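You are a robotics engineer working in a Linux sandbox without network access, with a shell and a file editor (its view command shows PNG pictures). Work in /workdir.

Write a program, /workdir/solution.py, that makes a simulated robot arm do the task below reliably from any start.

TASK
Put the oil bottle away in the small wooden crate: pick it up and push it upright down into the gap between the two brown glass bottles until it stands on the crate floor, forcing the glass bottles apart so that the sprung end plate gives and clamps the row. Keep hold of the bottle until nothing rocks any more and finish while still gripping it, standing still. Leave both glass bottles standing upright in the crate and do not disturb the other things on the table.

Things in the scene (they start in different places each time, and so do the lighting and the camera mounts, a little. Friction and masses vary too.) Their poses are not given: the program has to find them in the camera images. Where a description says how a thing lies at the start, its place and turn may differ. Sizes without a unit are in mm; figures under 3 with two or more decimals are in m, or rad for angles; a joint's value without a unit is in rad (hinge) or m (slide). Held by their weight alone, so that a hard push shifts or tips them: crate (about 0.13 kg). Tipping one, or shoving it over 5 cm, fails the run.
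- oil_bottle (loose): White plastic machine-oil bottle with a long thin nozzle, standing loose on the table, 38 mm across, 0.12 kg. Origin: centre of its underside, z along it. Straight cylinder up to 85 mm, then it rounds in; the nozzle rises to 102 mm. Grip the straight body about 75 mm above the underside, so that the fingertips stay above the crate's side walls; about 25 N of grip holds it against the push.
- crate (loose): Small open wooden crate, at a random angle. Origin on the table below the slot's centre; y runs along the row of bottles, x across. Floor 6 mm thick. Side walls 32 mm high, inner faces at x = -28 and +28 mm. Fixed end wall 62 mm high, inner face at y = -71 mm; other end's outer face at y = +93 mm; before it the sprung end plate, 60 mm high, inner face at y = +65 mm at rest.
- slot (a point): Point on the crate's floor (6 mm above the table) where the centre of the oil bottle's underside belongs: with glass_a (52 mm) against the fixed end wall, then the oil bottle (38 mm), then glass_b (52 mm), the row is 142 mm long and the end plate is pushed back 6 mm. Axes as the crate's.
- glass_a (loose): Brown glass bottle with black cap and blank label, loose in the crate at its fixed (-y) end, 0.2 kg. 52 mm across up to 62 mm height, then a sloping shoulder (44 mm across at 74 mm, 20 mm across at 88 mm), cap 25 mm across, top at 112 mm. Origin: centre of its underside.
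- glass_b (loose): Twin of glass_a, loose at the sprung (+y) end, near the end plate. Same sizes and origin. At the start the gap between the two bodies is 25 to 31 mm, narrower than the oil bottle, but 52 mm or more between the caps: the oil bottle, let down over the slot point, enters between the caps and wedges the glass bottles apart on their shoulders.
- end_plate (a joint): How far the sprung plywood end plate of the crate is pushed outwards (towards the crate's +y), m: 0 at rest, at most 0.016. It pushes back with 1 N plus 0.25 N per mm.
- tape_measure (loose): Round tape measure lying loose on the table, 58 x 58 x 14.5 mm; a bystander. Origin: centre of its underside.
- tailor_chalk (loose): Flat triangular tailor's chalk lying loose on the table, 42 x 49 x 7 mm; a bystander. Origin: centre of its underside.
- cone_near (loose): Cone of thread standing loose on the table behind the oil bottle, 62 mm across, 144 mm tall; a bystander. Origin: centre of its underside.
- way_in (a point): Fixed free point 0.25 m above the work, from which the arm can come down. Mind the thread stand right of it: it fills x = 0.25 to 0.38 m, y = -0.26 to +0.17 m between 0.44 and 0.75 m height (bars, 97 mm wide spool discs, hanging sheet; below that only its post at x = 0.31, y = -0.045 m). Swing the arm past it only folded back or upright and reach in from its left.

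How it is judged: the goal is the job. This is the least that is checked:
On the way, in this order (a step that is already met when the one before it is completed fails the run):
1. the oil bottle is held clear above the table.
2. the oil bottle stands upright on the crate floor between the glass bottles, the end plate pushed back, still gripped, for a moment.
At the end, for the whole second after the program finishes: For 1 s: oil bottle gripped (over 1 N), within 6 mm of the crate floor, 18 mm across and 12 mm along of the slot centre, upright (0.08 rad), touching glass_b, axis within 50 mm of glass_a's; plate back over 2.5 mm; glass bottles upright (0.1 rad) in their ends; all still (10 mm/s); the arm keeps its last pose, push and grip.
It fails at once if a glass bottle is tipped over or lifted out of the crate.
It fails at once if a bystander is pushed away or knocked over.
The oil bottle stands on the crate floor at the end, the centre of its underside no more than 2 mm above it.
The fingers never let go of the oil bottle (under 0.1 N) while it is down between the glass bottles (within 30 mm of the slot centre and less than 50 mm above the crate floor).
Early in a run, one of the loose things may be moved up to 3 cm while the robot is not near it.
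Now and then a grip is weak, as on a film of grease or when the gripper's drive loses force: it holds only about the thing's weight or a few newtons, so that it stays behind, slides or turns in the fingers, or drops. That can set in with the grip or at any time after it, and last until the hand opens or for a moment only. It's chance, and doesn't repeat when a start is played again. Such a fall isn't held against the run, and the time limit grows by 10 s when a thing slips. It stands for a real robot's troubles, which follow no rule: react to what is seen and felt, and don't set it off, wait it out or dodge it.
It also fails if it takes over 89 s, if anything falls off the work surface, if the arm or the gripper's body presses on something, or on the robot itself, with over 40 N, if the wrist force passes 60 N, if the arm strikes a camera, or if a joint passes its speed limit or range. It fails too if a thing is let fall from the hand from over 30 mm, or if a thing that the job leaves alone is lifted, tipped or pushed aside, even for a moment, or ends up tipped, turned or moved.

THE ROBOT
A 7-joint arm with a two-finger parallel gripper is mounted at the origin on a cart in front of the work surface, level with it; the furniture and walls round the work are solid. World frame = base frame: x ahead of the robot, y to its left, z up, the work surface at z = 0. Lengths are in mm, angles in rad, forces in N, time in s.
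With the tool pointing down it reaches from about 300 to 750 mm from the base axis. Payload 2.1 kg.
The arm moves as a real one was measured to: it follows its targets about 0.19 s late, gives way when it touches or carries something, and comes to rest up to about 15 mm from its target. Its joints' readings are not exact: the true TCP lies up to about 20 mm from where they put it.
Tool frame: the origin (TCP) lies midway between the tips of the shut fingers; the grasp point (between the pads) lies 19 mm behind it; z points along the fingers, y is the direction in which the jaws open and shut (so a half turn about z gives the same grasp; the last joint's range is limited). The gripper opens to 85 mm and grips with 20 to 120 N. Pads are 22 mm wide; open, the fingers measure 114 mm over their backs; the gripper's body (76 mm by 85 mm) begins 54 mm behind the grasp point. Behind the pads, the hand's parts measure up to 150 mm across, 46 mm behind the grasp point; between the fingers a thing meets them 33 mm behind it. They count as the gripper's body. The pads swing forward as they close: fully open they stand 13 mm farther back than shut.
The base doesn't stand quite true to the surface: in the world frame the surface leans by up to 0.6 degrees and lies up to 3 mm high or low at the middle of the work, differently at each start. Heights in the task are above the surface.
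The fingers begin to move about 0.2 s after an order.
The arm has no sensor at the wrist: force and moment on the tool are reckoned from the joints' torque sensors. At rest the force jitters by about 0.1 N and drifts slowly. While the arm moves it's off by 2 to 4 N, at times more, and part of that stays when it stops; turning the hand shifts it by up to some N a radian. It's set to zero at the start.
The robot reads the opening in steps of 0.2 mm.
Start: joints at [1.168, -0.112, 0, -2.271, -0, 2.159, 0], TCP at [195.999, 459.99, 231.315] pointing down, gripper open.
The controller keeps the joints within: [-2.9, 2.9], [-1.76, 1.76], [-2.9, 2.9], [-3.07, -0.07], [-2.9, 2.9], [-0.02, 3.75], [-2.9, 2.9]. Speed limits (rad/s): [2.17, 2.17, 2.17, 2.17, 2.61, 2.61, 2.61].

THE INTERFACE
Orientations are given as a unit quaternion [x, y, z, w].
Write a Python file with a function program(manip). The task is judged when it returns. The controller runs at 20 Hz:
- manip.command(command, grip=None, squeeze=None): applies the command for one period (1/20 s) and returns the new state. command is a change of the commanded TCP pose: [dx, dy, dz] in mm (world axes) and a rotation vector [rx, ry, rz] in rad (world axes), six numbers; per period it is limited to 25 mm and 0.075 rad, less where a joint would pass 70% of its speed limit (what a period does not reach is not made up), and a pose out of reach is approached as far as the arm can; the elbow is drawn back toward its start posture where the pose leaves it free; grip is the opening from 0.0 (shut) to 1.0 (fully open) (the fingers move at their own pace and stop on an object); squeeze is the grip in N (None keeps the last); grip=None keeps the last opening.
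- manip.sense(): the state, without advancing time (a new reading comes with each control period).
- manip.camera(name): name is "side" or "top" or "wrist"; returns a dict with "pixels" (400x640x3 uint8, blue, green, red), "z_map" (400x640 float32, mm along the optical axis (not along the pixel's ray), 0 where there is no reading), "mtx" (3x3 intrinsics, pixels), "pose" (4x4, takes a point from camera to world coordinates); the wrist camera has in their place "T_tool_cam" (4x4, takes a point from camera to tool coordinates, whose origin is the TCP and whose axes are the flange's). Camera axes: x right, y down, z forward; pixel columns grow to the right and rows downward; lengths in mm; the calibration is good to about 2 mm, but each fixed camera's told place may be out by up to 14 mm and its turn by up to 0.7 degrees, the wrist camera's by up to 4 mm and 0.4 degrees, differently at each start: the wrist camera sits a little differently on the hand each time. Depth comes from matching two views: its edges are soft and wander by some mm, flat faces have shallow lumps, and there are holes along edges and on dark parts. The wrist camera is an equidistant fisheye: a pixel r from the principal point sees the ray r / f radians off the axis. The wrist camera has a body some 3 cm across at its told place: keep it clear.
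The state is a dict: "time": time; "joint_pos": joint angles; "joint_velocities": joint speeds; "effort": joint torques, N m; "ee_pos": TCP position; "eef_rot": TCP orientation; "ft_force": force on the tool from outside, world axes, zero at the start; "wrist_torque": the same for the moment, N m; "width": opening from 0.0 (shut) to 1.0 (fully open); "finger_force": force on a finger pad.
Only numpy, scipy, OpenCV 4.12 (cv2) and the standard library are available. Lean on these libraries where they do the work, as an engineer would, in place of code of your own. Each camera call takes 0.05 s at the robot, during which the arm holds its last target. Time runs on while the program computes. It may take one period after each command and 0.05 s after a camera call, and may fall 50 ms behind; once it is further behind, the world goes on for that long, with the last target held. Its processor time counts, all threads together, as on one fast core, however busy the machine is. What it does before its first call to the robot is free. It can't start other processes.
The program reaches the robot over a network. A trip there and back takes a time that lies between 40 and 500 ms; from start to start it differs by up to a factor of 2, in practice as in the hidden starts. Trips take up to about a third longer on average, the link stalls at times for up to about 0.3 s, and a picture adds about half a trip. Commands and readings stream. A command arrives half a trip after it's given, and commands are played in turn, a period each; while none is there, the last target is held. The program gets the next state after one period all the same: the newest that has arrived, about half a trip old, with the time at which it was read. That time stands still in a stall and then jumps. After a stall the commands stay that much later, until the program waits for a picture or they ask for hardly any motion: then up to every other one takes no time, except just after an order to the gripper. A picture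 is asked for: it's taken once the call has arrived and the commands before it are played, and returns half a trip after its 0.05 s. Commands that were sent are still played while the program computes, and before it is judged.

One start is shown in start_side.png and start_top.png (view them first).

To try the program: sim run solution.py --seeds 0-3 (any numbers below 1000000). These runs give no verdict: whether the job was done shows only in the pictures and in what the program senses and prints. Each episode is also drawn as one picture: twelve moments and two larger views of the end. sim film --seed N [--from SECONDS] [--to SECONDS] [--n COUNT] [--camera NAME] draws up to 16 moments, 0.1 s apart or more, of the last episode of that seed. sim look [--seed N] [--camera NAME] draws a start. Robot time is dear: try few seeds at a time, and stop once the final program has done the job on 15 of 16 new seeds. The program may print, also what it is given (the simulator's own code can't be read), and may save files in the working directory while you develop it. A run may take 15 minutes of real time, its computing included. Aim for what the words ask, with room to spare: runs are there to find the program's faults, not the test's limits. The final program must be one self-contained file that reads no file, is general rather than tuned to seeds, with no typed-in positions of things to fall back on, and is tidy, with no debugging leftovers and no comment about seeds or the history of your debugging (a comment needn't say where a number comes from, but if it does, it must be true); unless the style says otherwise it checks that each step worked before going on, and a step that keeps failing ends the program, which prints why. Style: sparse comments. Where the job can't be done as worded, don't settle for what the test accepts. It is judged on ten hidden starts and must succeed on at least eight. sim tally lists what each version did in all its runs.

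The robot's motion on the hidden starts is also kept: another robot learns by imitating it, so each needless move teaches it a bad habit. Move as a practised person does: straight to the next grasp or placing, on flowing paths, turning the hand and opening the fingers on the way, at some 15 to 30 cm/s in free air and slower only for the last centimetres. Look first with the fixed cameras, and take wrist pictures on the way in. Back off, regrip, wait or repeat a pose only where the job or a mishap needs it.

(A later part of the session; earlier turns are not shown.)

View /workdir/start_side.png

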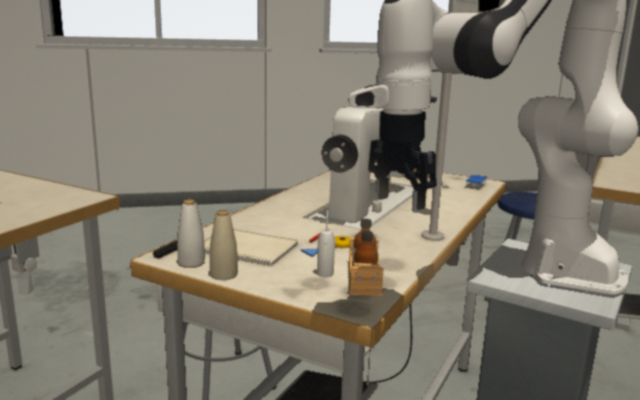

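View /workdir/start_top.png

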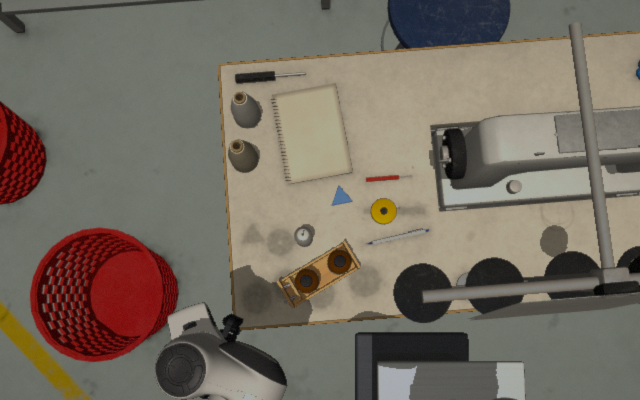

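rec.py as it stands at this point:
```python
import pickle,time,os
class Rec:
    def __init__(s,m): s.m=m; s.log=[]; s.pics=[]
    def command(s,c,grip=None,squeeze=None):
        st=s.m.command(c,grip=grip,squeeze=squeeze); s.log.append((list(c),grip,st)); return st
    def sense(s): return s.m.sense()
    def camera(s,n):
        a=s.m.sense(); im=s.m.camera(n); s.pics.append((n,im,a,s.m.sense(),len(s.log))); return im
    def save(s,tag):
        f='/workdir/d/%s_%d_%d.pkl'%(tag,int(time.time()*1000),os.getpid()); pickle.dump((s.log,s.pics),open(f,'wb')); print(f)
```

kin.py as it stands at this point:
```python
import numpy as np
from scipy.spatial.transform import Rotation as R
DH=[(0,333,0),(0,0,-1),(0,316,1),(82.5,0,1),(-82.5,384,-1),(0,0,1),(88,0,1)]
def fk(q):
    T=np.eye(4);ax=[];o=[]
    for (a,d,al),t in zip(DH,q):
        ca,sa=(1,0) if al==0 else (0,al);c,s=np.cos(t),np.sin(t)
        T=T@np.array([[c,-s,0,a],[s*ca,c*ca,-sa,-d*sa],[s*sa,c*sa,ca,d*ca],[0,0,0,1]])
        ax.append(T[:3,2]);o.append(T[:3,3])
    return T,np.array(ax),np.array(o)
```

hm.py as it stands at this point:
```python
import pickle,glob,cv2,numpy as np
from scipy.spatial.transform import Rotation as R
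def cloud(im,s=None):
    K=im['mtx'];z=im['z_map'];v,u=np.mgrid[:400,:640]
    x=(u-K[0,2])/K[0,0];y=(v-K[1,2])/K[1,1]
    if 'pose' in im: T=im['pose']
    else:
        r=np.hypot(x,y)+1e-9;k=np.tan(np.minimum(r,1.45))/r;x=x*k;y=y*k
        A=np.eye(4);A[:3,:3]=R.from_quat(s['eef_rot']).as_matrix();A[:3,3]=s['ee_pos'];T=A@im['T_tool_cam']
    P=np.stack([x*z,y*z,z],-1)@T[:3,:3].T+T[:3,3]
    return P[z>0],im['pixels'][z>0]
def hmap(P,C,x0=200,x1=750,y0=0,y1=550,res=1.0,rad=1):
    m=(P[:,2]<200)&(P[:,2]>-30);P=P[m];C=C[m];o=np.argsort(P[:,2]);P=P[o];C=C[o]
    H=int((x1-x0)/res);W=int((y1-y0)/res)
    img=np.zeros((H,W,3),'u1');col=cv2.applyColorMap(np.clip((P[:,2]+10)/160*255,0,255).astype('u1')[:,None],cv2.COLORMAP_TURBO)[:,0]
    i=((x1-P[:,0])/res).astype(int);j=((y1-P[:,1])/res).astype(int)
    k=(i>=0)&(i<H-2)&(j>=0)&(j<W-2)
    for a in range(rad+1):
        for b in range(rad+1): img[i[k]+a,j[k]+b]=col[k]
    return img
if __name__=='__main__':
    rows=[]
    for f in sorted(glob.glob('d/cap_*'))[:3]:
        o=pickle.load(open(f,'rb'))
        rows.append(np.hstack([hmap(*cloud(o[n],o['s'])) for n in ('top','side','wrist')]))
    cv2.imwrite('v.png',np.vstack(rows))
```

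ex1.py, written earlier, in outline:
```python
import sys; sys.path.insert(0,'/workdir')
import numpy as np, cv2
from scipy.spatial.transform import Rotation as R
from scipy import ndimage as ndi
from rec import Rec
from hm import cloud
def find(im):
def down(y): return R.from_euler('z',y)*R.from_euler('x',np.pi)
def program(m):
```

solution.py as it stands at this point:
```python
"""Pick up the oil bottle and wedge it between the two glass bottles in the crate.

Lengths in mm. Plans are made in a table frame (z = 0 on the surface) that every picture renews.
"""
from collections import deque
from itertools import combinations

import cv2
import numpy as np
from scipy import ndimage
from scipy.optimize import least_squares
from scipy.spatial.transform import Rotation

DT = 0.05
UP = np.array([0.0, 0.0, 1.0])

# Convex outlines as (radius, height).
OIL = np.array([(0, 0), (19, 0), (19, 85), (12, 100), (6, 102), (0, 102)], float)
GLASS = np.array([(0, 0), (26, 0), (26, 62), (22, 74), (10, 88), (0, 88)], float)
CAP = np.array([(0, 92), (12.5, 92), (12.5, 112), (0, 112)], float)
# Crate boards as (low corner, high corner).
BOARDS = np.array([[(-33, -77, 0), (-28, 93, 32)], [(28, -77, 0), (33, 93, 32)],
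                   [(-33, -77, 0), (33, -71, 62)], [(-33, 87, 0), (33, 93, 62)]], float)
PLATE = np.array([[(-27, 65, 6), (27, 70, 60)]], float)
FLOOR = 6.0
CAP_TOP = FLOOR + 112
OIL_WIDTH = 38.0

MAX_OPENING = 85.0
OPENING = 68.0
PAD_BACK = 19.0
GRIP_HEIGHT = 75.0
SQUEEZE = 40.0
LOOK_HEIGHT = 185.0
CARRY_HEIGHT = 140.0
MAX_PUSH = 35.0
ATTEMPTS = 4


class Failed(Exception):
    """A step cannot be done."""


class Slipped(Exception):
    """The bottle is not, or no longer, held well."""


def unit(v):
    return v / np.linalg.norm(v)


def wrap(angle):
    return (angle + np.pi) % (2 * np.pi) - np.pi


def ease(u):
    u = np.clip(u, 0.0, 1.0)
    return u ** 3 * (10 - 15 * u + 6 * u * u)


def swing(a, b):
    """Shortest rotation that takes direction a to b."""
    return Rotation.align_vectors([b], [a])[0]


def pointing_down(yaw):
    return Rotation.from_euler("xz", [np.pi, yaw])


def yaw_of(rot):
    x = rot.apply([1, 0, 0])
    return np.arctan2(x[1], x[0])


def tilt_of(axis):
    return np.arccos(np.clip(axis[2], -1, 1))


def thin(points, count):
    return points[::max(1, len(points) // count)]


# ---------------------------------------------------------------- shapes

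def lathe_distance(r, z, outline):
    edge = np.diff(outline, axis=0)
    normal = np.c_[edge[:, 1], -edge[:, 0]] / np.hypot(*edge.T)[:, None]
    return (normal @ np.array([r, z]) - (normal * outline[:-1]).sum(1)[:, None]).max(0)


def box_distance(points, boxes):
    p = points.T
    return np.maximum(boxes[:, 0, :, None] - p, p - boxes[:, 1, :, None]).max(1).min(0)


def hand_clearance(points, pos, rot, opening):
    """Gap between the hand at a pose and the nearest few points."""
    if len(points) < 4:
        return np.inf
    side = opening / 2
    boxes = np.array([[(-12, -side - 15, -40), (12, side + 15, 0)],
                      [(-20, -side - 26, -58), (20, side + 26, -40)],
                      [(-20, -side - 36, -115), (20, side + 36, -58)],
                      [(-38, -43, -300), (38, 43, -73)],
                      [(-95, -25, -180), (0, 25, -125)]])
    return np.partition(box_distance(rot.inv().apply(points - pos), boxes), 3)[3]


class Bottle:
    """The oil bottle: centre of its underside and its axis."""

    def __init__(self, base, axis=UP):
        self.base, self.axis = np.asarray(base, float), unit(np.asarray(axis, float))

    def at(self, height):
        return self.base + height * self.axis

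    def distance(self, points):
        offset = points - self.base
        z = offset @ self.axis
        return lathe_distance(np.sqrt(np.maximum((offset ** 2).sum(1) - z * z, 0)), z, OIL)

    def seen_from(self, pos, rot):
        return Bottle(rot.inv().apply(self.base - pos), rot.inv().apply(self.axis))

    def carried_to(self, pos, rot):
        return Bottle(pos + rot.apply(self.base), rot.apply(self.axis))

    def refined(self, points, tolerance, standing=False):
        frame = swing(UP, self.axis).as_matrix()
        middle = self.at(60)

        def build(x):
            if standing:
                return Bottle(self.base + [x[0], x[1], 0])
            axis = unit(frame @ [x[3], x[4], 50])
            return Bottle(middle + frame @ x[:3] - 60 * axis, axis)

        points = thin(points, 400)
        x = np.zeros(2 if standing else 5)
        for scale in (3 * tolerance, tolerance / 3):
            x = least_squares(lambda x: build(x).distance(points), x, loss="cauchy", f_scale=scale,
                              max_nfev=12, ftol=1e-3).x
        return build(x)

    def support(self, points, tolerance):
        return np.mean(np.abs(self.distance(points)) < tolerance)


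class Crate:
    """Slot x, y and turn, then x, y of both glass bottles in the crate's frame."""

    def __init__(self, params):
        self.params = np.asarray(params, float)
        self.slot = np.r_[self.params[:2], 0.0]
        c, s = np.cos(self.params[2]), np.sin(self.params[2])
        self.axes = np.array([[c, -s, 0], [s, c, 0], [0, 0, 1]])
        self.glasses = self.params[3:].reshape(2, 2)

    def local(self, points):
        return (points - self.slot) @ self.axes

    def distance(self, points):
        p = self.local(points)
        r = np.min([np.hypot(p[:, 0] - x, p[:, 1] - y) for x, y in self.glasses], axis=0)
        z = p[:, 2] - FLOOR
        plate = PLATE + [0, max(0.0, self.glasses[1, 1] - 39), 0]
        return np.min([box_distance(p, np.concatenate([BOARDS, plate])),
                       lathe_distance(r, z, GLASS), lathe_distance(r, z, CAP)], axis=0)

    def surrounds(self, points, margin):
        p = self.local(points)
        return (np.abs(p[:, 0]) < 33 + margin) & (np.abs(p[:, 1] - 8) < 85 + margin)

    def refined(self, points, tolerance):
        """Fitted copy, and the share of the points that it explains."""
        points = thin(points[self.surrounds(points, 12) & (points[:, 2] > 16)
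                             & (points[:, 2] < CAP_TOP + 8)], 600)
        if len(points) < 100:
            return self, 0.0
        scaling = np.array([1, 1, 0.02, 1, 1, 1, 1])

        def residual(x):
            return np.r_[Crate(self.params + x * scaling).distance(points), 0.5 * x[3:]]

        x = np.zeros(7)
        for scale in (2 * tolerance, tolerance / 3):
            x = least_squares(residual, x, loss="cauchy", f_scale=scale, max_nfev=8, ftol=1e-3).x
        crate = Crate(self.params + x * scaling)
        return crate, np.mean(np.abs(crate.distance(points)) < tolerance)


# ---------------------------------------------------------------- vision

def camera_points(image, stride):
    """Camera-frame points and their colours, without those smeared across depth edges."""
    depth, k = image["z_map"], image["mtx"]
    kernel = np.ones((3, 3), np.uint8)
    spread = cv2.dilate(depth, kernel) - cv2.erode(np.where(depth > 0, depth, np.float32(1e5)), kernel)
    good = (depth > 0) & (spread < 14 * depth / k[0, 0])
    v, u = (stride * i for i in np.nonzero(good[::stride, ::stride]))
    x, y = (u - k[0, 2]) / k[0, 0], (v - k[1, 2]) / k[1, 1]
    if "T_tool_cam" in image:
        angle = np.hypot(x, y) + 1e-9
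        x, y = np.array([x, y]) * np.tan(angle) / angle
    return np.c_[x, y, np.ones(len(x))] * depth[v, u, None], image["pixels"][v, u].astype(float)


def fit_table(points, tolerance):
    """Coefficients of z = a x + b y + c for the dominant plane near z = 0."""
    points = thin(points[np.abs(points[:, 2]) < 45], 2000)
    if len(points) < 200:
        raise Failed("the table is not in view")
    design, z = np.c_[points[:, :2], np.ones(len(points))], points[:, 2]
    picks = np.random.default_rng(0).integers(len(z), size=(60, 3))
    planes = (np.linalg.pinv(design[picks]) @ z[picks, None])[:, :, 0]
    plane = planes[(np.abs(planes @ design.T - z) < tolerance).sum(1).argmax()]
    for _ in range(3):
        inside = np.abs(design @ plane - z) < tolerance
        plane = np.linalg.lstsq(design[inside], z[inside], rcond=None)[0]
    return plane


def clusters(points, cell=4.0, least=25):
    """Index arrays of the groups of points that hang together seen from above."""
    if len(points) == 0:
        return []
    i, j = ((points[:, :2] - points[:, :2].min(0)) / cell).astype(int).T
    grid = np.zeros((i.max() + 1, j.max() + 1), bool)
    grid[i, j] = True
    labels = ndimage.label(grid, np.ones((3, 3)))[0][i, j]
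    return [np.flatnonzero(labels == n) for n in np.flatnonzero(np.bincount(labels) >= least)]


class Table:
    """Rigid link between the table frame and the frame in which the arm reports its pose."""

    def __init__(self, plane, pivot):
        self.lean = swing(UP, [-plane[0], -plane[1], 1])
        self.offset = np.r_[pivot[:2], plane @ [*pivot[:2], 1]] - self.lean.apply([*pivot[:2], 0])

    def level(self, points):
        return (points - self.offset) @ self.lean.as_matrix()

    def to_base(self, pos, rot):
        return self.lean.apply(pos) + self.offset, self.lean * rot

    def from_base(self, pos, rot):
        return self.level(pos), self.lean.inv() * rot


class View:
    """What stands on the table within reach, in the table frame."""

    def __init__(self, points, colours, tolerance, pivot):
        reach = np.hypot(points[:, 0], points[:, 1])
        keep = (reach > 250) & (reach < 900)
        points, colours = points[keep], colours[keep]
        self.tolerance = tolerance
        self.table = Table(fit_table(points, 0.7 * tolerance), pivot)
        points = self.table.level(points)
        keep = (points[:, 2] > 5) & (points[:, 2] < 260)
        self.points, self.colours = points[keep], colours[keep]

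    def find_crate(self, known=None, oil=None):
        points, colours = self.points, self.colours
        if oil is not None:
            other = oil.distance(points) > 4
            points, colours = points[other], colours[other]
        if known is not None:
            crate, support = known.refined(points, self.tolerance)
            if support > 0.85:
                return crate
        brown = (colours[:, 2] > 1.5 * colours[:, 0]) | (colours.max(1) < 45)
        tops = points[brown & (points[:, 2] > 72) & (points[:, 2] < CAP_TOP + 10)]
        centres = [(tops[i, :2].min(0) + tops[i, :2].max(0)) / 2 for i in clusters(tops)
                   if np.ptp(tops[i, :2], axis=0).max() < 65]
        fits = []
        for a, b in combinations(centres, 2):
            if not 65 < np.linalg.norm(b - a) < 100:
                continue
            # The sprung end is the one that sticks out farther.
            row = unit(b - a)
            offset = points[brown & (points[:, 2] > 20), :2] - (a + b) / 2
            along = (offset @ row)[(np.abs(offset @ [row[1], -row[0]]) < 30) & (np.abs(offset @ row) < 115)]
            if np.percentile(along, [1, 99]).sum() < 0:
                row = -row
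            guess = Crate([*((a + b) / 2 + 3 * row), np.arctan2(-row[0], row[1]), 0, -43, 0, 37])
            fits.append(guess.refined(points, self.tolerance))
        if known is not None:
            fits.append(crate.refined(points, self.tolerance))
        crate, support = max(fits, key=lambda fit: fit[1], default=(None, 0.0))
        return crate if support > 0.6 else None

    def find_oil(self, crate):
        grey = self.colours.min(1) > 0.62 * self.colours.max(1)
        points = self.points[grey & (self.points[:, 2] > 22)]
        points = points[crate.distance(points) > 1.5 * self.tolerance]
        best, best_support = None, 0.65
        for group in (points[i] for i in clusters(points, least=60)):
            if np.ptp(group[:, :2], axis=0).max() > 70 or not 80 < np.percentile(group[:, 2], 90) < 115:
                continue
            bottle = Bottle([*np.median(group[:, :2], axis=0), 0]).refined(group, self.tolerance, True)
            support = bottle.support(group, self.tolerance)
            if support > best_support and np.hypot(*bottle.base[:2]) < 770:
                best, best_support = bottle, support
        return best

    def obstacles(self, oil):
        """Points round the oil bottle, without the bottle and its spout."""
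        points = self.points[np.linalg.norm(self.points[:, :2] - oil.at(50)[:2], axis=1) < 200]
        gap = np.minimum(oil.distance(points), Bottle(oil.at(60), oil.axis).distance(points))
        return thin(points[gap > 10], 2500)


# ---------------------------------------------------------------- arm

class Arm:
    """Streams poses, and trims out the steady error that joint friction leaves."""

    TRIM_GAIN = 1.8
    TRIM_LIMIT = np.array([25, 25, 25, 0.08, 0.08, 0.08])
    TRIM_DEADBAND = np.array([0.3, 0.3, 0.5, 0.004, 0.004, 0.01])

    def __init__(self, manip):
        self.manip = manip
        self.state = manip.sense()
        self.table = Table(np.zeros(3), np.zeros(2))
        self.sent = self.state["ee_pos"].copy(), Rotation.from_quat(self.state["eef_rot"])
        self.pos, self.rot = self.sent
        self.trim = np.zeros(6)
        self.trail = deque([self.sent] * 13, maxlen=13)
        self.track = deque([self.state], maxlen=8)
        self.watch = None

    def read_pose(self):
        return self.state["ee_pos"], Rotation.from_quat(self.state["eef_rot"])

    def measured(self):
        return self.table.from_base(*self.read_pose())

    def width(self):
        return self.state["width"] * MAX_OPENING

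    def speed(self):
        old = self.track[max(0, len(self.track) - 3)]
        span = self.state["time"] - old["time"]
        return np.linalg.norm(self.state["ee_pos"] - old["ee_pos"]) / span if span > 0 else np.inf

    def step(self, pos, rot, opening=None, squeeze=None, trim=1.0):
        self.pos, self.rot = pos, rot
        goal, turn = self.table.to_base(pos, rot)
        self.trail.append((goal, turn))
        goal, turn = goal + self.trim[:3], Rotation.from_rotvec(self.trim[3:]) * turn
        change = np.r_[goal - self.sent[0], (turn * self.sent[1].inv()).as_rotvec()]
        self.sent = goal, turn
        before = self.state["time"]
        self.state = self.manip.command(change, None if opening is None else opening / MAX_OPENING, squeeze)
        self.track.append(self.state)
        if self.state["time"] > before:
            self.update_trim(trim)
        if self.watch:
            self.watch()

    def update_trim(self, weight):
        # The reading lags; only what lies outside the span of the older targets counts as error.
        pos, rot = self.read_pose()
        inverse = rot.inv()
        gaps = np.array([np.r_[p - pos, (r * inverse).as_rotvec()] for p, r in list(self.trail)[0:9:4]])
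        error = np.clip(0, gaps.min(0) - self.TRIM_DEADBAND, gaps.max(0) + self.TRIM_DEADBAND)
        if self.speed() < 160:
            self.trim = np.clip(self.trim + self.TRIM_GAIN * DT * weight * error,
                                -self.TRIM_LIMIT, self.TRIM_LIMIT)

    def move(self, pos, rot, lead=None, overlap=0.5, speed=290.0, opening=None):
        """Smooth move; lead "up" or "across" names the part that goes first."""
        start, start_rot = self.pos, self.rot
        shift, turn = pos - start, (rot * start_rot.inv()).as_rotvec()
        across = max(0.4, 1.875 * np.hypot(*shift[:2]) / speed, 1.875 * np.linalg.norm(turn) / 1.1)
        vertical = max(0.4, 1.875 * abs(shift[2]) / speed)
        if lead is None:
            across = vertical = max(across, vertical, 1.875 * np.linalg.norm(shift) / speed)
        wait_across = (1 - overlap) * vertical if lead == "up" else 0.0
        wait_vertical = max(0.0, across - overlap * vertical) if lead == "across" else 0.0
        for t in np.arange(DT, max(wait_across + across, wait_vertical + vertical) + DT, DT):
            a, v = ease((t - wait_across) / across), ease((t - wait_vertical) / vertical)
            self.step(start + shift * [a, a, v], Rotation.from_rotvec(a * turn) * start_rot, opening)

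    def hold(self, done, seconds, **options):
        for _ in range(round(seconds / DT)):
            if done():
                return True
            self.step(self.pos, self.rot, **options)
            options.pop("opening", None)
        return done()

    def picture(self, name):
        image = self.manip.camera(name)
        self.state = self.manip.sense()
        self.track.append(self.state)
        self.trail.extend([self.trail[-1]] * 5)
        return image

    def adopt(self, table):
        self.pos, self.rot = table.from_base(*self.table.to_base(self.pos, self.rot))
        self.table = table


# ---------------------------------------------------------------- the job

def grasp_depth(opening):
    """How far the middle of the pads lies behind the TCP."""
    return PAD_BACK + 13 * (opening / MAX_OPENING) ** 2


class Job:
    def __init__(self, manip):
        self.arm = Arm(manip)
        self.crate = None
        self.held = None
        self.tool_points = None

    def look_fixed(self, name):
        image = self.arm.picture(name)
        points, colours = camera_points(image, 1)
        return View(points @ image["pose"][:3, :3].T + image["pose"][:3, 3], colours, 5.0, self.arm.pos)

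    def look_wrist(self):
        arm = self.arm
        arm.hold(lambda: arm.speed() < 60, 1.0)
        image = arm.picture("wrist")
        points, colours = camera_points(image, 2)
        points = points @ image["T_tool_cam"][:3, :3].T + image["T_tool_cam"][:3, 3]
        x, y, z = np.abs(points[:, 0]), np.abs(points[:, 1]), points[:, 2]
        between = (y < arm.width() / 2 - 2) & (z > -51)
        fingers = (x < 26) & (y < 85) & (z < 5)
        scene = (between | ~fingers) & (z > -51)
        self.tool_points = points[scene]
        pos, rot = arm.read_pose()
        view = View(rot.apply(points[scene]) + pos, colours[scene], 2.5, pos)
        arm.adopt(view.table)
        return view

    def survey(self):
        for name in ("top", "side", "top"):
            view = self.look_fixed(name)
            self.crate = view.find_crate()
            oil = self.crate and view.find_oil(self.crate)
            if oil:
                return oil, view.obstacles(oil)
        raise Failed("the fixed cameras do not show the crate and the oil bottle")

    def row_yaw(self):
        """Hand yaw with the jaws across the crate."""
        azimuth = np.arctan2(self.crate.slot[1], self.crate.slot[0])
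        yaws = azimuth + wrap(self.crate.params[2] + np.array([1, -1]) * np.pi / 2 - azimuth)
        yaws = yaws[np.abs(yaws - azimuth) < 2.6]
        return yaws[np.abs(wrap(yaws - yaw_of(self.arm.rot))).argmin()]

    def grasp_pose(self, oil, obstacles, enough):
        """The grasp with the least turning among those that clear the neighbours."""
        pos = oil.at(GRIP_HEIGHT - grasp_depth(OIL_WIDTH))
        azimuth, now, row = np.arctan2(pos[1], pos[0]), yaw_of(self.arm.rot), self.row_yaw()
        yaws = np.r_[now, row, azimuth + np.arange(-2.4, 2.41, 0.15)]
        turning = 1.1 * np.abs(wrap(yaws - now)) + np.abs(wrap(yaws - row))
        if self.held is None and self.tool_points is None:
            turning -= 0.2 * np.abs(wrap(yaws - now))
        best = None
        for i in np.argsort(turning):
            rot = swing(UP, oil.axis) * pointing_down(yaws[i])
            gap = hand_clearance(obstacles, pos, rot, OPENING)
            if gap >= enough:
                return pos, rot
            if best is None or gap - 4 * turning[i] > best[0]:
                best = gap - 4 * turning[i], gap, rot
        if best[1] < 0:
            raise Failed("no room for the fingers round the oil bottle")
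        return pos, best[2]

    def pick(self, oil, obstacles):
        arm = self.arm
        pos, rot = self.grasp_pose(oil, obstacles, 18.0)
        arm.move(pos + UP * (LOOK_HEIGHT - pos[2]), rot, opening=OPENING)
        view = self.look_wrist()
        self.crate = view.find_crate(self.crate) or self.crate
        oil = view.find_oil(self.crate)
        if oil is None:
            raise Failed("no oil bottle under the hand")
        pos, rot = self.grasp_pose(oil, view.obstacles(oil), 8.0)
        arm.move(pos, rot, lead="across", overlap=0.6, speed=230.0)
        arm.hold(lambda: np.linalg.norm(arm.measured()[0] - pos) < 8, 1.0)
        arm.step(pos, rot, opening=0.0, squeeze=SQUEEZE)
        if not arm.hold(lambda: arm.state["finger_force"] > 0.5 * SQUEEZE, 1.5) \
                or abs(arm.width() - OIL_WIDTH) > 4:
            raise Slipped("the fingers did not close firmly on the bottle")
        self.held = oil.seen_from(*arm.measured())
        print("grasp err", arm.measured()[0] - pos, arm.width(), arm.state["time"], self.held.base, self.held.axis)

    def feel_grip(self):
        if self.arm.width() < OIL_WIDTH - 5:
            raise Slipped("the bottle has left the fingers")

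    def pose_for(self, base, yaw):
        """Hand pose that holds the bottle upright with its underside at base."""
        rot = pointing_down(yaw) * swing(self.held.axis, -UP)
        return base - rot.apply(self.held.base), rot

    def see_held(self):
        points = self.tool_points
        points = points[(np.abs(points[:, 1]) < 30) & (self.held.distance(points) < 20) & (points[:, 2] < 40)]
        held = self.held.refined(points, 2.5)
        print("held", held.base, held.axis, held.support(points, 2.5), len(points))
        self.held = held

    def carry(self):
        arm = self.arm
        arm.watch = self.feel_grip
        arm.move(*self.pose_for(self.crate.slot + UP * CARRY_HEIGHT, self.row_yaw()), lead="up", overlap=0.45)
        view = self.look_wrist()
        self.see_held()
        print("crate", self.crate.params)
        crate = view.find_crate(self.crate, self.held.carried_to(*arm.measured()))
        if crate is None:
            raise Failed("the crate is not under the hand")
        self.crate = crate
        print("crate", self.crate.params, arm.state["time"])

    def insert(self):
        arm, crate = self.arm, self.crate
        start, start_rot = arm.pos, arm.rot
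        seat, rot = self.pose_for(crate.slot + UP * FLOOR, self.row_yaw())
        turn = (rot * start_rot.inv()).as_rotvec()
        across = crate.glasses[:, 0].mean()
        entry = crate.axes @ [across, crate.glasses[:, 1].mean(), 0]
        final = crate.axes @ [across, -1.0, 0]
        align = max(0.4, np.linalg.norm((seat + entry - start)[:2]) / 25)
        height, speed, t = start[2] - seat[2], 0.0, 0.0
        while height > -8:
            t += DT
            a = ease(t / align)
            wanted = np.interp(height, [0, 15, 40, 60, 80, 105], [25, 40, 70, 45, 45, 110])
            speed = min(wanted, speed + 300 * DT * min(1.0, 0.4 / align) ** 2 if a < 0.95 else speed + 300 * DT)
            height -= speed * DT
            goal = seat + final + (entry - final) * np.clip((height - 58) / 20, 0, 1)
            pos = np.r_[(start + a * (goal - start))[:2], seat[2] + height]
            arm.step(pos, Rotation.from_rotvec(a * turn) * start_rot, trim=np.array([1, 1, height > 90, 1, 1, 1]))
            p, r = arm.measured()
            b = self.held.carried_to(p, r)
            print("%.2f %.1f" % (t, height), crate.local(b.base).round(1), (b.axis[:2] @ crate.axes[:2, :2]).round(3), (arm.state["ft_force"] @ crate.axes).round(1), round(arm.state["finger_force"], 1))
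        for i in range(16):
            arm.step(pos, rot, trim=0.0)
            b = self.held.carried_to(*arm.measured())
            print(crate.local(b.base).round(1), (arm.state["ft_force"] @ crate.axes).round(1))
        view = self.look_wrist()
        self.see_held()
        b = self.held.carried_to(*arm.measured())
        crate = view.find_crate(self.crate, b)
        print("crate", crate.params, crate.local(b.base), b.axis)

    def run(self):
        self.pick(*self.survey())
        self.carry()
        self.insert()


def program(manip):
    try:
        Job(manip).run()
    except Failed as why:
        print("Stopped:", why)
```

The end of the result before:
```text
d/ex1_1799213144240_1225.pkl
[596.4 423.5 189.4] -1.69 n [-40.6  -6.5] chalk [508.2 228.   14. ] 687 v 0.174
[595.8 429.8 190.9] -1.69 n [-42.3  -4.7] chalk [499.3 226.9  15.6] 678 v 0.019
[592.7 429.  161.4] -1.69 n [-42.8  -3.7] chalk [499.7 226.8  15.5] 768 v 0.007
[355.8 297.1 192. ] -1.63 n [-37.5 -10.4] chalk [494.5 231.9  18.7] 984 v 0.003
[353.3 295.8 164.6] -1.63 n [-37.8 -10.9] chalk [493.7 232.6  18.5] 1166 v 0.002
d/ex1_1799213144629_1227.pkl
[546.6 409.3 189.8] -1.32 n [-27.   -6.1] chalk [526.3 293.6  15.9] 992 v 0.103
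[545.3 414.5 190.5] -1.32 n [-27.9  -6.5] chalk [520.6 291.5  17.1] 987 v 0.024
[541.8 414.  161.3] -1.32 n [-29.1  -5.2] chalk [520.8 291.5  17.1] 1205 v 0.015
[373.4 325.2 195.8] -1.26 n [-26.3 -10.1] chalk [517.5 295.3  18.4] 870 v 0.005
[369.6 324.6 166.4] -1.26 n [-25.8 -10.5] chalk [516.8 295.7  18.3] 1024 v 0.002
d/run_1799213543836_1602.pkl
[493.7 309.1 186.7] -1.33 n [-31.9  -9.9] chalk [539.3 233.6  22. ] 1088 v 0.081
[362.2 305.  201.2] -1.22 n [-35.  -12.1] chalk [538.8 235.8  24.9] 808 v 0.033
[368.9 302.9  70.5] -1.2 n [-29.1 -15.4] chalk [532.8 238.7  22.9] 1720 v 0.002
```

```bash
cd /workdir; python3 - <<'E'
s=open('solution.py').read()
s=s.replace('''        arm.hold(lambda: arm.speed() < 60, 1.0)
        image = arm.picture("wrist")
''','''        arm.hold(lambda: arm.speed() < 40, 1.0)
        before = arm.read_pose()
        image = arm.picture("wrist")
        # The exposure lies between the two readings, nearer the later one.
        pos, rot = arm.read_pose()
        pos = pos + 0.25 * (before[0] - pos)
        rot = Rotation.concatenate([before[1], rot]).mean([0.25, 0.75])
''').replace('''        pos, rot = arm.read_pose()
        view = View(''','''        view = View(''')
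open('solution.py','w').write(s)
E
cat > ex2.py <<'E'
import sys; sys.path.insert(0,'/workdir')
from solution import *
from rec import Rec
def program(m):
    np.set_printoptions(precision=1,suppress=True,linewidth=200)
    m=Rec(m); j=Job(m); j.survey(); a=j.arm
    def look(tag):
        v=j.look_wrist(); j.crate=v.find_crate(j.crate); c=j.crate
        g=c.slot+c.axes@[*c.glasses[0],100]
        print(tag,a.state['ee_pos'],'n',v.table.lean.apply(UP)[:2]*1000,'slot',v.table.to_base(c.slot,a.rot)[0],'a',v.table.to_base(g,a.rot)[0],c.params[3:])
    for z in (195,130,75):
        a.move(j.crate.slot+UP*z,pointing_down(j.row_yaw()),opening=80)
        if z==195: look('early')
        a.hold(lambda:False,0.5); look(z)
    m.save('ex2')
E
sim run ex2.py --seeds 4,5,22
```

```text
seed 4: ran (7.34 s, 0.09 s of it while the program computed)
  peaks (forces smoothed over 0.04 s; joint_speed as a share of its limit): {'wrist_N': 1.82, 'joint_speed': 0.54}
  printed:
    early [384.6 308.1 197.1] n [-22.   -5.6] slot [414.1 306.9  10.2] a [428.  266.3 110.3] [  0.  -43.2   1.   37.2]
    195 [387.5 308.7 196.3] n [-21.5  -4.7] slot [415.3 305.8   9.7] a [429.  265.4 109.9] [ -0.  -42.9   0.4  37.4]
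    130 [416.3 304.8 136.9] n [-20.   -4.2] slot [412.9 305.4   9.1] a [427.1 265.1 109.2] [ -0.  -43.    1.   37.3]
    75 [412.4 303.9  83.1] n [-19.2  -6.2] slot [411.8 305.5   9.1] a [426.4 266.2 109.1] [  0.7 -42.    1.2  38.2]
    /workdir/d/ex2_1799213612210_1685.pkl
seed 5: ran (6.58 s, 0.15 s of it while the program computed)
  peaks (forces smoothed over 0.04 s; joint_speed as a share of its limit): {'wrist_N': 1.85, 'joint_speed': 0.57}
  printed:
    early [337.2 311.1 194.9] n [-25.6 -14.6] slot [352.8 307.9   6.2] a [371.6 268.7 106.1] [ -1.3 -43.3  -1.5  38.5]
    195 [336.8 310.2 194.5] n [-25.3 -14.9] slot [352.4 307.    6.3] a [371.7 267.8 106.2] [ -0.9 -43.6  -0.7  38.3]
    130 [346.  301.  135.5] n [-23.9 -15.2] slot [350.8 308.6   6.1] a [370. 269. 106.] [ -1.3 -43.8  -1.   38.2]
    75 [349.9 304.8  81.7] n [-21.8 -18.3] slot [349.7 310.2   6.1] a [369.4 270.1 105.8] [ -1.2 -44.1  -1.3  37.9]
    /workdir/d/ex2_1799213611059_1687.pkl
seed 22: ran (7.73 s, 0.14 s of it while the program computed)
  peaks (forces smoothed over 0.04 s; joint_speed as a share of its limit): {'wrist_N': 5.45, 'joint_speed': 0.61}
  printed:
    early [442.4 234.4 199.8] n [-22.9   5.1] slot [461.6 238.5   7.8] a [489.6 212.  108.6] [  0.3 -40.5  -1.6  37.9]
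    195 [443.9 234.4 199.4] n [-23.2   4.8] slot [461.3 238.4   7.6] a [489.6 212.2 108.4] [  0.3 -40.6  -0.7  37.6]
    130 [458.  236.7 128.7] n [-22.6   5.4] slot [459.4 239.8   7.1] a [487.6 213.3 107.9] [ -0.3 -40.8  -1.1  37.4]
    75 [456.  239.1  80.9] n [-22.9   3.7] slot [458.6 241.9   7.1] a [487.4 214.3 107.9] [  0.1 -41.9  -2.   36.3]
    /workdir/d/ex2_1799213612264_1689.pkl
seed 4 drawn, picture: /workdir/pics/film_26_4.png
seed 5 drawn, picture: /workdir/pics/film_26_5.png
seed 22 drawn, picture: /workdir/pics/film_26_22.png
3 run
```

View /workdir/pics/film_26_22.png

```bash
cd /workdir; python3 - <<'E'
import pickle,numpy as np
from kin import *
np.set_printoptions(precision=1,suppress=True,linewidth=200)
log,pics=pickle.load(open('d/ex2_1799213612264_1689.pkl','rb'))
for c,g,s in log[::3]:
    T,ax,o=fk(s['joint_pos']);print('%.2f'%s['time'],s['ee_pos'],s['ft_force'],o[4],np.degrees(s['joint_pos']))
E
sim film --seed 22 --camera top --from 1.5 --to 5 --n 6
```

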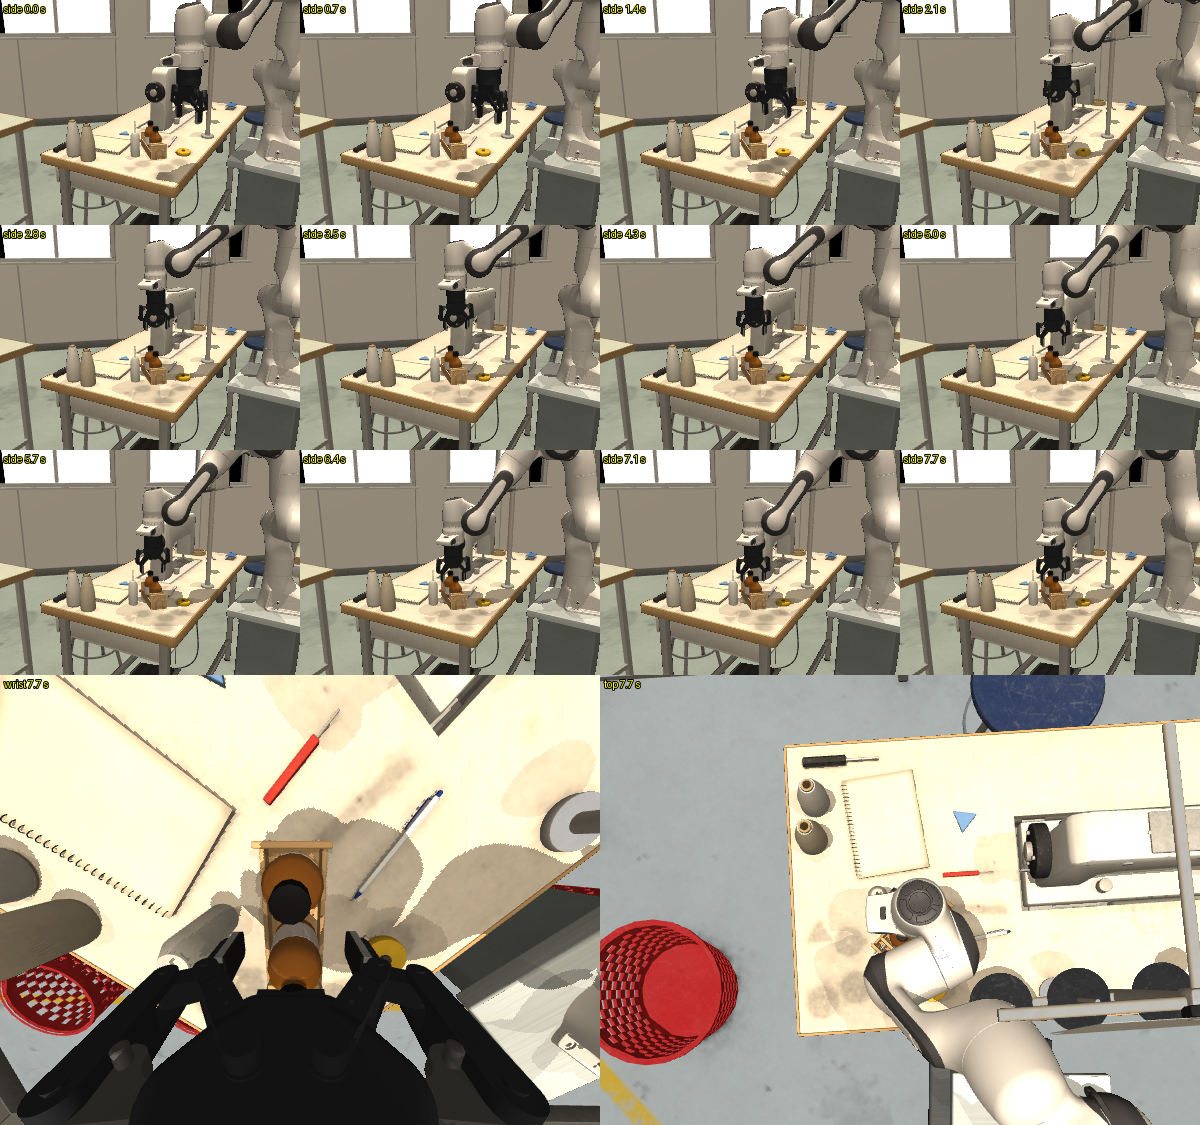

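```text
0.33 [196.2 460.4 232.2] [-0.1 -0.1  0.1] [161.5 378.9 512.4] [  66.9   -6.5   -0.  -130.1    0.   123.7    0. ]
0.47 [196.2 460.4 232.2] [-0.1 -0.1  0.2] [161.5 378.9 512.4] [  66.9   -6.5   -0.  -130.1   -0.   123.7   -0. ]
0.62 [196.2 460.4 232.2] [-0.1  0.   0. ] [161.5 378.9 512.4] [  66.9   -6.5   -0.  -130.1    0.   123.7   -0. ]
0.78 [197.  460.1 232.2] [-1.   0.2  0.2] [162.2 378.7 512.4] [  66.9   -6.5   -0.1 -130.1    0.   123.7   -0.2]
0.93 [202.3 457.6 232. ] [-2.7  0.5 -0.3] [166.9 376.6 512.3] [  66.7   -6.5   -0.6 -130.1    0.   123.7   -2.4]
1.07 [214.8 449.1 229.6] [-2.5  0.3 -0.1] [178.  370.2 510.4] [  66.1   -6.5   -1.7 -130.4   -0.   123.7   -7.2]
1.23 [233.8 432.6 225.9] [-3.   0.3 -1.1] [195.3 357.5 507.4] [  65.    -6.9   -3.5 -131.3   -0.   123.7  -14.9]
1.38 [259.4 409.9 222.5] [-1.1  2.7  0.5] [217.1 338.3 504.3] [  63.5   -7.6   -5.9 -132.6   -0.4  124.   -25.2]
1.52 [289.5 382.7 218.6] [-1.7  1.5  0.6] [241.7 314.4 500.4] [  61.7   -8.3   -8.8 -133.9   -1.   124.7  -37.3]
1.68 [321.2 352.7 214.3] [-0.5  1.2  0.5] [267.7 288.3 496. ] [  59.6   -8.6  -11.9 -134.8   -1.6  125.5  -50.7]
1.82 [351.4 322.2 210.9] [-0.2  0.8 -0.1] [292.5 261.6 492.4] [  57.4   -8.6  -14.8 -135.3   -2.   126.2  -64.4]
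1.98 [377.9 293.8 209.1] [1.5 0.1 1.6] [313.9 236.3 490.1] [  55.2   -8.4  -17.4 -135.4   -2.2  126.8  -77.3]
2.12 [399.3 269.3 205.4] [-3.7 -2.6  0.9] [330.9 215.6 486.1] [  53.    -7.8  -19.1 -135.3   -2.2  127.6  -88.5]
2.27 [415.5 260.3 205. ] [-1.  -0.4  0.1] [343.9 210.3 485.6] [  51.7   -6.3  -19.5 -133.8   -2.2  127.6  -96.1]
2.42 [429.5 249.3 202.9] [ 0.7 -1.2  0.8] [355.7 203.7 483.7] [  50.    -5.   -19.7 -132.6   -2.2  127.6 -102.2]
2.58 [438.2 240.1 201. ] [ 1.4 -0.5  1.4] [363.4 197.8 482.1] [  48.7   -4.2  -19.7 -132.    -2.2  127.6 -105.5]
2.73 [441.6 235.6 200.1] [ 1.5 -1.5  1.8] [366.4 194.8 481.2] [  47.7   -3.9  -19.3 -131.8   -2.2  127.6 -106.8]
3.18 [442.5 234.2 199.8] [ 1.4 -1.2  1.7] [366.9 194.4 481. ] [  45.6   -3.8  -17.4 -131.8   -2.2  127.6 -107.3]
3.33 [442.5 234.2 199.8] [ 1.2 -1.   1.7] [366.9 194.4 481. ] [  45.5   -3.8  -17.2 -131.8   -2.2  127.7 -107.3]
3.48 [442.9 234.1 199.9] [ 1.1 -1.1  1.7] [366.9 194.4 481. ] [  44.8   -3.8  -16.6 -131.8   -2.2  127.7 -107.4]
3.89 [444.1 234.4 198.9] [ 1.8 -1.6  1.8] [367.5 194.3 479.8] [  42.9   -3.6  -14.8 -131.8   -1.8  128.  -107.8]
4.04 [444.7 234.5 197.6] [ 2.3 -0.9  3.1] [368.  194.3 478.5] [  42.8   -3.4  -14.6 -131.8   -1.7  128.2 -107.9]
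4.19 [448.2 235.9 191.9] [ 1.7 -2.4  4.9] [369.1 194.7 471.9] [  42.3   -2.6  -14.3 -132.    -1.4  129.7 -108.3]
4.34 [455.2 238.7 166.9] [ 3.3 -1.7  3.4] [370.4 195.7 445. ] [  41.6    0.1  -13.8 -133.3   -0.6  134.8 -109.4]
4.49 [456.2 236.4 137. ] [ 2.5 -1.2 -0.2] [372.1 197.  415.8] [  40.8    3.5  -13.1 -134.2   -0.2  138.5 -110.2]
4.64 [456.3 235.7 127.3] [ 1.6 -1.7  0. ] [373.5 198.  406.8] [  40.1    4.7  -12.4 -134.2   -0.1  139.4 -110.3]
5.30 [458.1 236.9 128.9] [ 1.3 -1.5 -0.2] [374.6 198.2 408. ] [  38.6    4.7  -10.9 -133.9   -0.1  139.4 -110.3]
5.45 [458.3 237.  129.1] [ 1.3 -1.5  0. ] [374.6 198.3 408.1] [  38.5    4.7  -10.8 -133.9   -0.1  139.4 -110.3]
5.60 [458.5 238.  128. ] [ 1.7 -1.8  2.3] [374.3 198.6 406.8] [  38.2    4.8  -10.4 -134.    -0.   139.7 -110.3]
5.75 [458.6 240.2 111.8] [ 3.1 -1.5  3.1] [372.3 199.1 389.7] [  37.7    6.6   -9.7 -134.8    0.6  142.8 -110.9]
5.90 [456.4 239.6  89.3] [ 2.7 -1.7  0.4] [371.9 200.6 368.1] [  37.2    9.2   -9.1 -135.2    1.   145.3 -111.1]
6.05 [455.3 238.9  80.7] [ 1.8 -1.   1. ] [372.3 201.1 360.1] [  36.7   10.3   -8.6 -135.2    1.   146.  -111.1]
picture: /workdir/pics/part_0_22.png
```

View /workdir/pics/part_0_22.png

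```bash
cd /workdir; python3 - <<'E'
import pickle,numpy as np
from kin import *
from hm import cloud
np.set_printoptions(precision=2,suppress=True,linewidth=200)
log,pics=pickle.load(open('d/ex2_1799213612264_1689.pkl','rb'))
for c,g,s in log[30:50]+log[58:75]:
    print('%.2f'%s['time'],s['ee_pos'],s['ft_force'],s['effort'],s['joint_velocities'][[0,2]])
P,C=cloud(pics[0][1]);m=(P[:,2]>420)&(P[:,2]<490)&(P[:,0]>240)&(P[:,1]>60)&(P[:,1]<200)&(P[:,0]<400);print(np.percentile(P[m],[1,50,99],axis=0))
# arm surface near wrist, from ex1 top+side pics
import glob
log,pics=pickle.load(open(sorted(glob.glob('d/ex1_*'))[0],'rb'))
import cv2
img=np.zeros((600,1400,3),'u1')
for n,im,a,s,k in pics[-2:]:
    P,C=cloud(im);T,ax,o=fk(s['joint_pos']);w=o[4];e=np.r_[w[:2]/np.hypot(*w[:2]),0];l=np.cross([0,0,1],e)
    X=np.c_[(P-w)@e,(P-w)@l,P[:,2]-w[2]];m=(abs(X)<[290,150,280]).all(1)&(P[:,2]>300);X=X[m]
    col=cv2.applyColorMap(np.clip((X[:,2]+150)/400*255,0,255).astype('u1')[:,None],cv2.COLORMAP_TURBO)[:,0]
    img[(300-X[:,1]*1.5).astype(int),(450+X[:,0]*1.5).astype(int)]=col
    img[(300-X[:,2]).astype(int),(1100+X[:,0]).astype(int)]=255
img[300,::4]=255;img[::4,450]=255;img[375,::8]=(0,0,255);img[::4,1100]=255
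cv2.imwrite('v.png',img)
E
```

View /workdir/v.png

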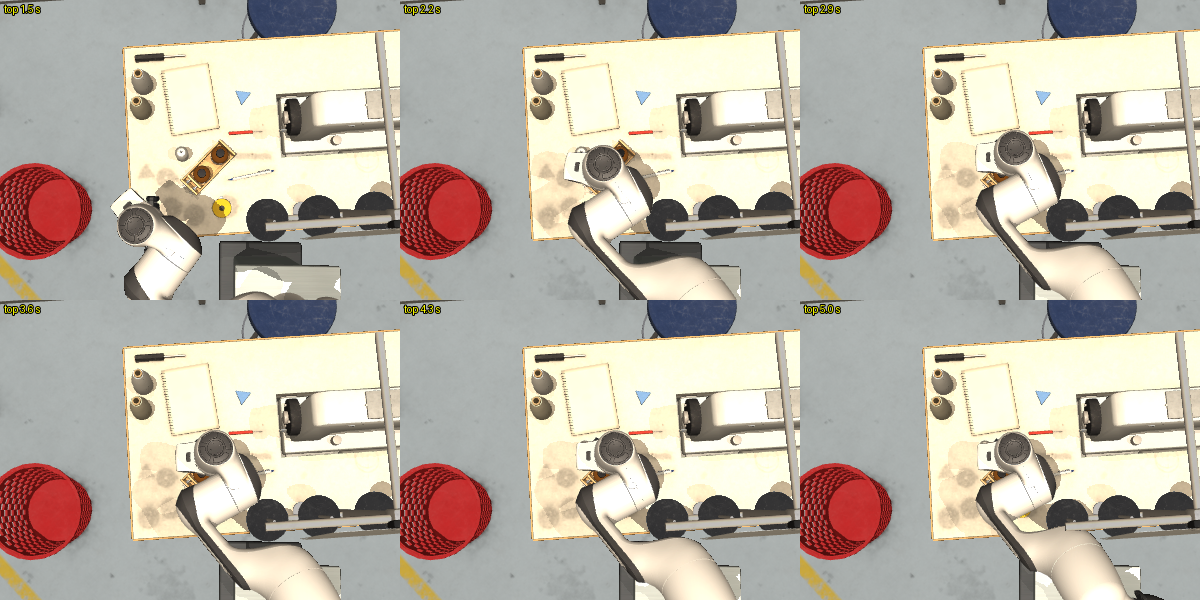

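```text
1.82 [351.42 322.24 210.93] [-0.23  0.82 -0.1 ] [ -0.37 -22.91   0.56  20.61  -0.55   2.91  -0.46] [-0.26 -0.33]
1.87 [359.18 313.96 210.42] [ 0.96 -0.11  1.31] [  0.37 -21.96   1.35  19.93  -0.53   2.8   -0.42] [-0.26 -0.31]
1.93 [369.55 302.84 209.83] [1.4  0.1  1.49] [  0.4  -21.53   1.43  19.94  -0.6    2.72  -0.45] [-0.26 -0.28]
1.98 [377.9  293.75 209.13] [1.53 0.1  1.56] [  0.61 -21.3    1.66  20.15  -0.52   2.73  -0.44] [-0.26 -0.26]
2.02 [385.65 285.   208.08] [0.68 1.04 1.06] [  0.11 -21.38   1.2   20.65  -0.66   2.71  -0.62] [-0.25 -0.23]
2.08 [392.79 276.68 206.71] [ 0.67 -0.03  1.11] [  0.39 -21.58   1.48  21.35  -0.35   2.88  -0.4 ] [-0.25 -0.19]
2.12 [399.27 269.26 205.38] [-3.68 -2.62  0.9 ] [ -0.67 -21.67   0.19  20.81   0.15   3.27   0.11] [-0.21 -0.1 ]
2.17 [405.57 265.91 205.5 ] [-0.87 -2.4  -0.79] [ -2.18 -22.61  -1.33  20.2    0.36   3.04  -0.05] [-0.16 -0.05]
2.23 [411.25 262.93 205.37] [-0.57 -0.76 -0.46] [ -2.97 -22.96  -2.07  20.27   0.13   3.07  -0.31] [-0.16 -0.04]
2.27 [415.53 260.35 205.01] [-1.01 -0.41  0.1 ] [ -2.77 -23.36  -1.9   20.3    0.47   3.09  -0.17] [-0.17 -0.03]
2.33 [421.1  256.44 204.33] [ 0.19 -0.57  0.53] [ -2.3  -23.56  -1.49  19.87   0.64   2.96  -0.16] [-0.18 -0.02]
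2.38 [425.49 252.88 203.63] [ 0.34 -0.52  0.38] [ -1.94 -23.95  -1.2   19.98   0.71   2.95  -0.19] [-0.19 -0.01]
2.42 [429.48 249.26 202.9 ] [ 0.73 -1.24  0.79] [ -1.31 -24.04  -0.51  19.79   0.94   2.99  -0.05] [-0.18 -0.  ]
2.48 [433.   245.88 202.24] [ 0.35 -0.68  1.42] [ -1.18 -24.06  -0.18  19.73   0.78   3.04  -0.18] [-0.17  0.  ]
2.52 [435.91 242.78 201.61] [1.4  0.12 1.1 ] [ -0.93 -24.21   0.37  19.39   0.69   2.79  -0.36] [-0.15  0.  ]
2.58 [438.2  240.08 201.04] [ 1.42 -0.48  1.41] [ -0.5  -24.17   1.18  19.35   0.88   2.86  -0.23] [-0.12  0.  ]
2.62 [439.9  237.94 200.6 ] [ 1.68 -0.6   2.1 ] [ -0.34 -23.92   1.46  19.18   0.86   2.93  -0.24] [-0.11  0.03]
2.67 [440.85 236.65 200.31] [ 1.84 -1.33  2.2 ] [ -0.08 -23.91   1.7   19.23   1.04   2.99  -0.12] [-0.11  0.06]
2.73 [441.61 235.59 200.07] [ 1.49 -1.52  1.82] [ -0.12 -24.02   1.62  19.46   1.15   3.01  -0.09] [-0.11  0.09]
3.08 [442.46 234.22 199.83] [ 1.32 -1.23  1.68] [ -0.14 -24.04   1.29  19.27   1.34   3.06  -0.12] [-0.04  0.04]
3.53 [443.05 234.1  199.9 ] [ 1.04 -1.03  1.86] [ -0.42 -23.67   1.18  18.78   1.61   3.16  -0.16] [-0.09  0.09]
3.83 [443.99 234.44 199.17] [ 1.57 -1.61  1.76] [ -0.01 -23.91   1.31  18.49   1.79   3.12  -0.04] [-0.06  0.05]
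3.89 [444.1  234.42 198.9 ] [ 1.79 -1.64  1.83] [  0.05 -23.96   1.4   18.45   1.8    3.09  -0.02] [-0.03  0.03]
3.94 [444.23 234.46 198.66] [ 1.62 -1.82  1.94] [  0.13 -24.15   1.56  18.58   1.71   2.95  -0.02] [-0.02  0.01]
3.99 [444.48 234.48 198.17] [ 1.86 -1.59  2.21] [  0.08 -24.33   1.5   18.53   1.72   3.05  -0.01] [-0.01  0.01]
4.04 [444.71 234.47 197.64] [ 2.28 -0.86  3.06] [ -0.05 -24.03   1.58  18.25   1.69   2.99  -0.06] [-0.02  0.01]
4.09 [445.14 234.62 196.6 ] [ 1.68 -1.67  3.24] [  0.04 -23.15   1.69  17.42   1.63   3.08  -0.08] [-0.04  0.04]
4.14 [446.24 235.02 194.98] [ 1.36 -1.86  4.54] [  0.11 -21.94   1.65  16.41   1.6    3.2   -0.05] [-0.06  0.05]
4.19 [448.24 235.94 191.85] [ 1.72 -2.45  4.91] [  0.38 -20.81   1.85  15.34   1.76   3.13   0.06] [-0.07  0.06]
4.24 [450.9  237.21 186.42] [ 2.62 -1.65  5.85] [  0.43 -20.51   1.84  15.04   1.63   2.97   0.03] [-0.08  0.06]
4.29 [453.52 238.41 177.88] [ 2.94 -0.27  5.12] [  0.32 -21.59   1.65  15.74   1.29   2.56  -0.2 ] [-0.09  0.07]
4.34 [455.22 238.66 166.91] [ 3.33 -1.68  3.4 ] [  0.82 -24.6    2.    17.66   1.58   2.65   0.01] [-0.1   0.08]
4.39 [455.98 238.16 155.34] [ 3.04 -2.03  2.49] [  0.93 -27.55   1.94  19.03   1.62   2.89   0.08] [-0.1   0.08]
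4.44 [456.17 237.24 144.98] [ 2.33 -1.26  0.78] [  0.65 -30.01   1.52  19.93   1.5    2.99  -0.06] [-0.09  0.08]
4.49 [456.22 236.44 137.02] [ 2.51 -1.22 -0.15] [  0.65 -31.21   1.42  19.92   1.54   2.95  -0.07] [-0.09  0.08]
4.54 [456.32 236.   131.67] [ 2.26 -0.7  -0.15] [  0.38 -31.47   1.08  20.23   1.45   3.    -0.14] [-0.09  0.08]
4.59 [456.32 235.74 128.58] [ 1.73 -1.82 -0.24] [  0.49 -31.2    1.18  20.44   1.62   3.1    0.02] [-0.08  0.08]
[[256.58  65.73 428.76]
 [305.83 128.53 465.34]
 [338.47 161.45 484.33]]
```

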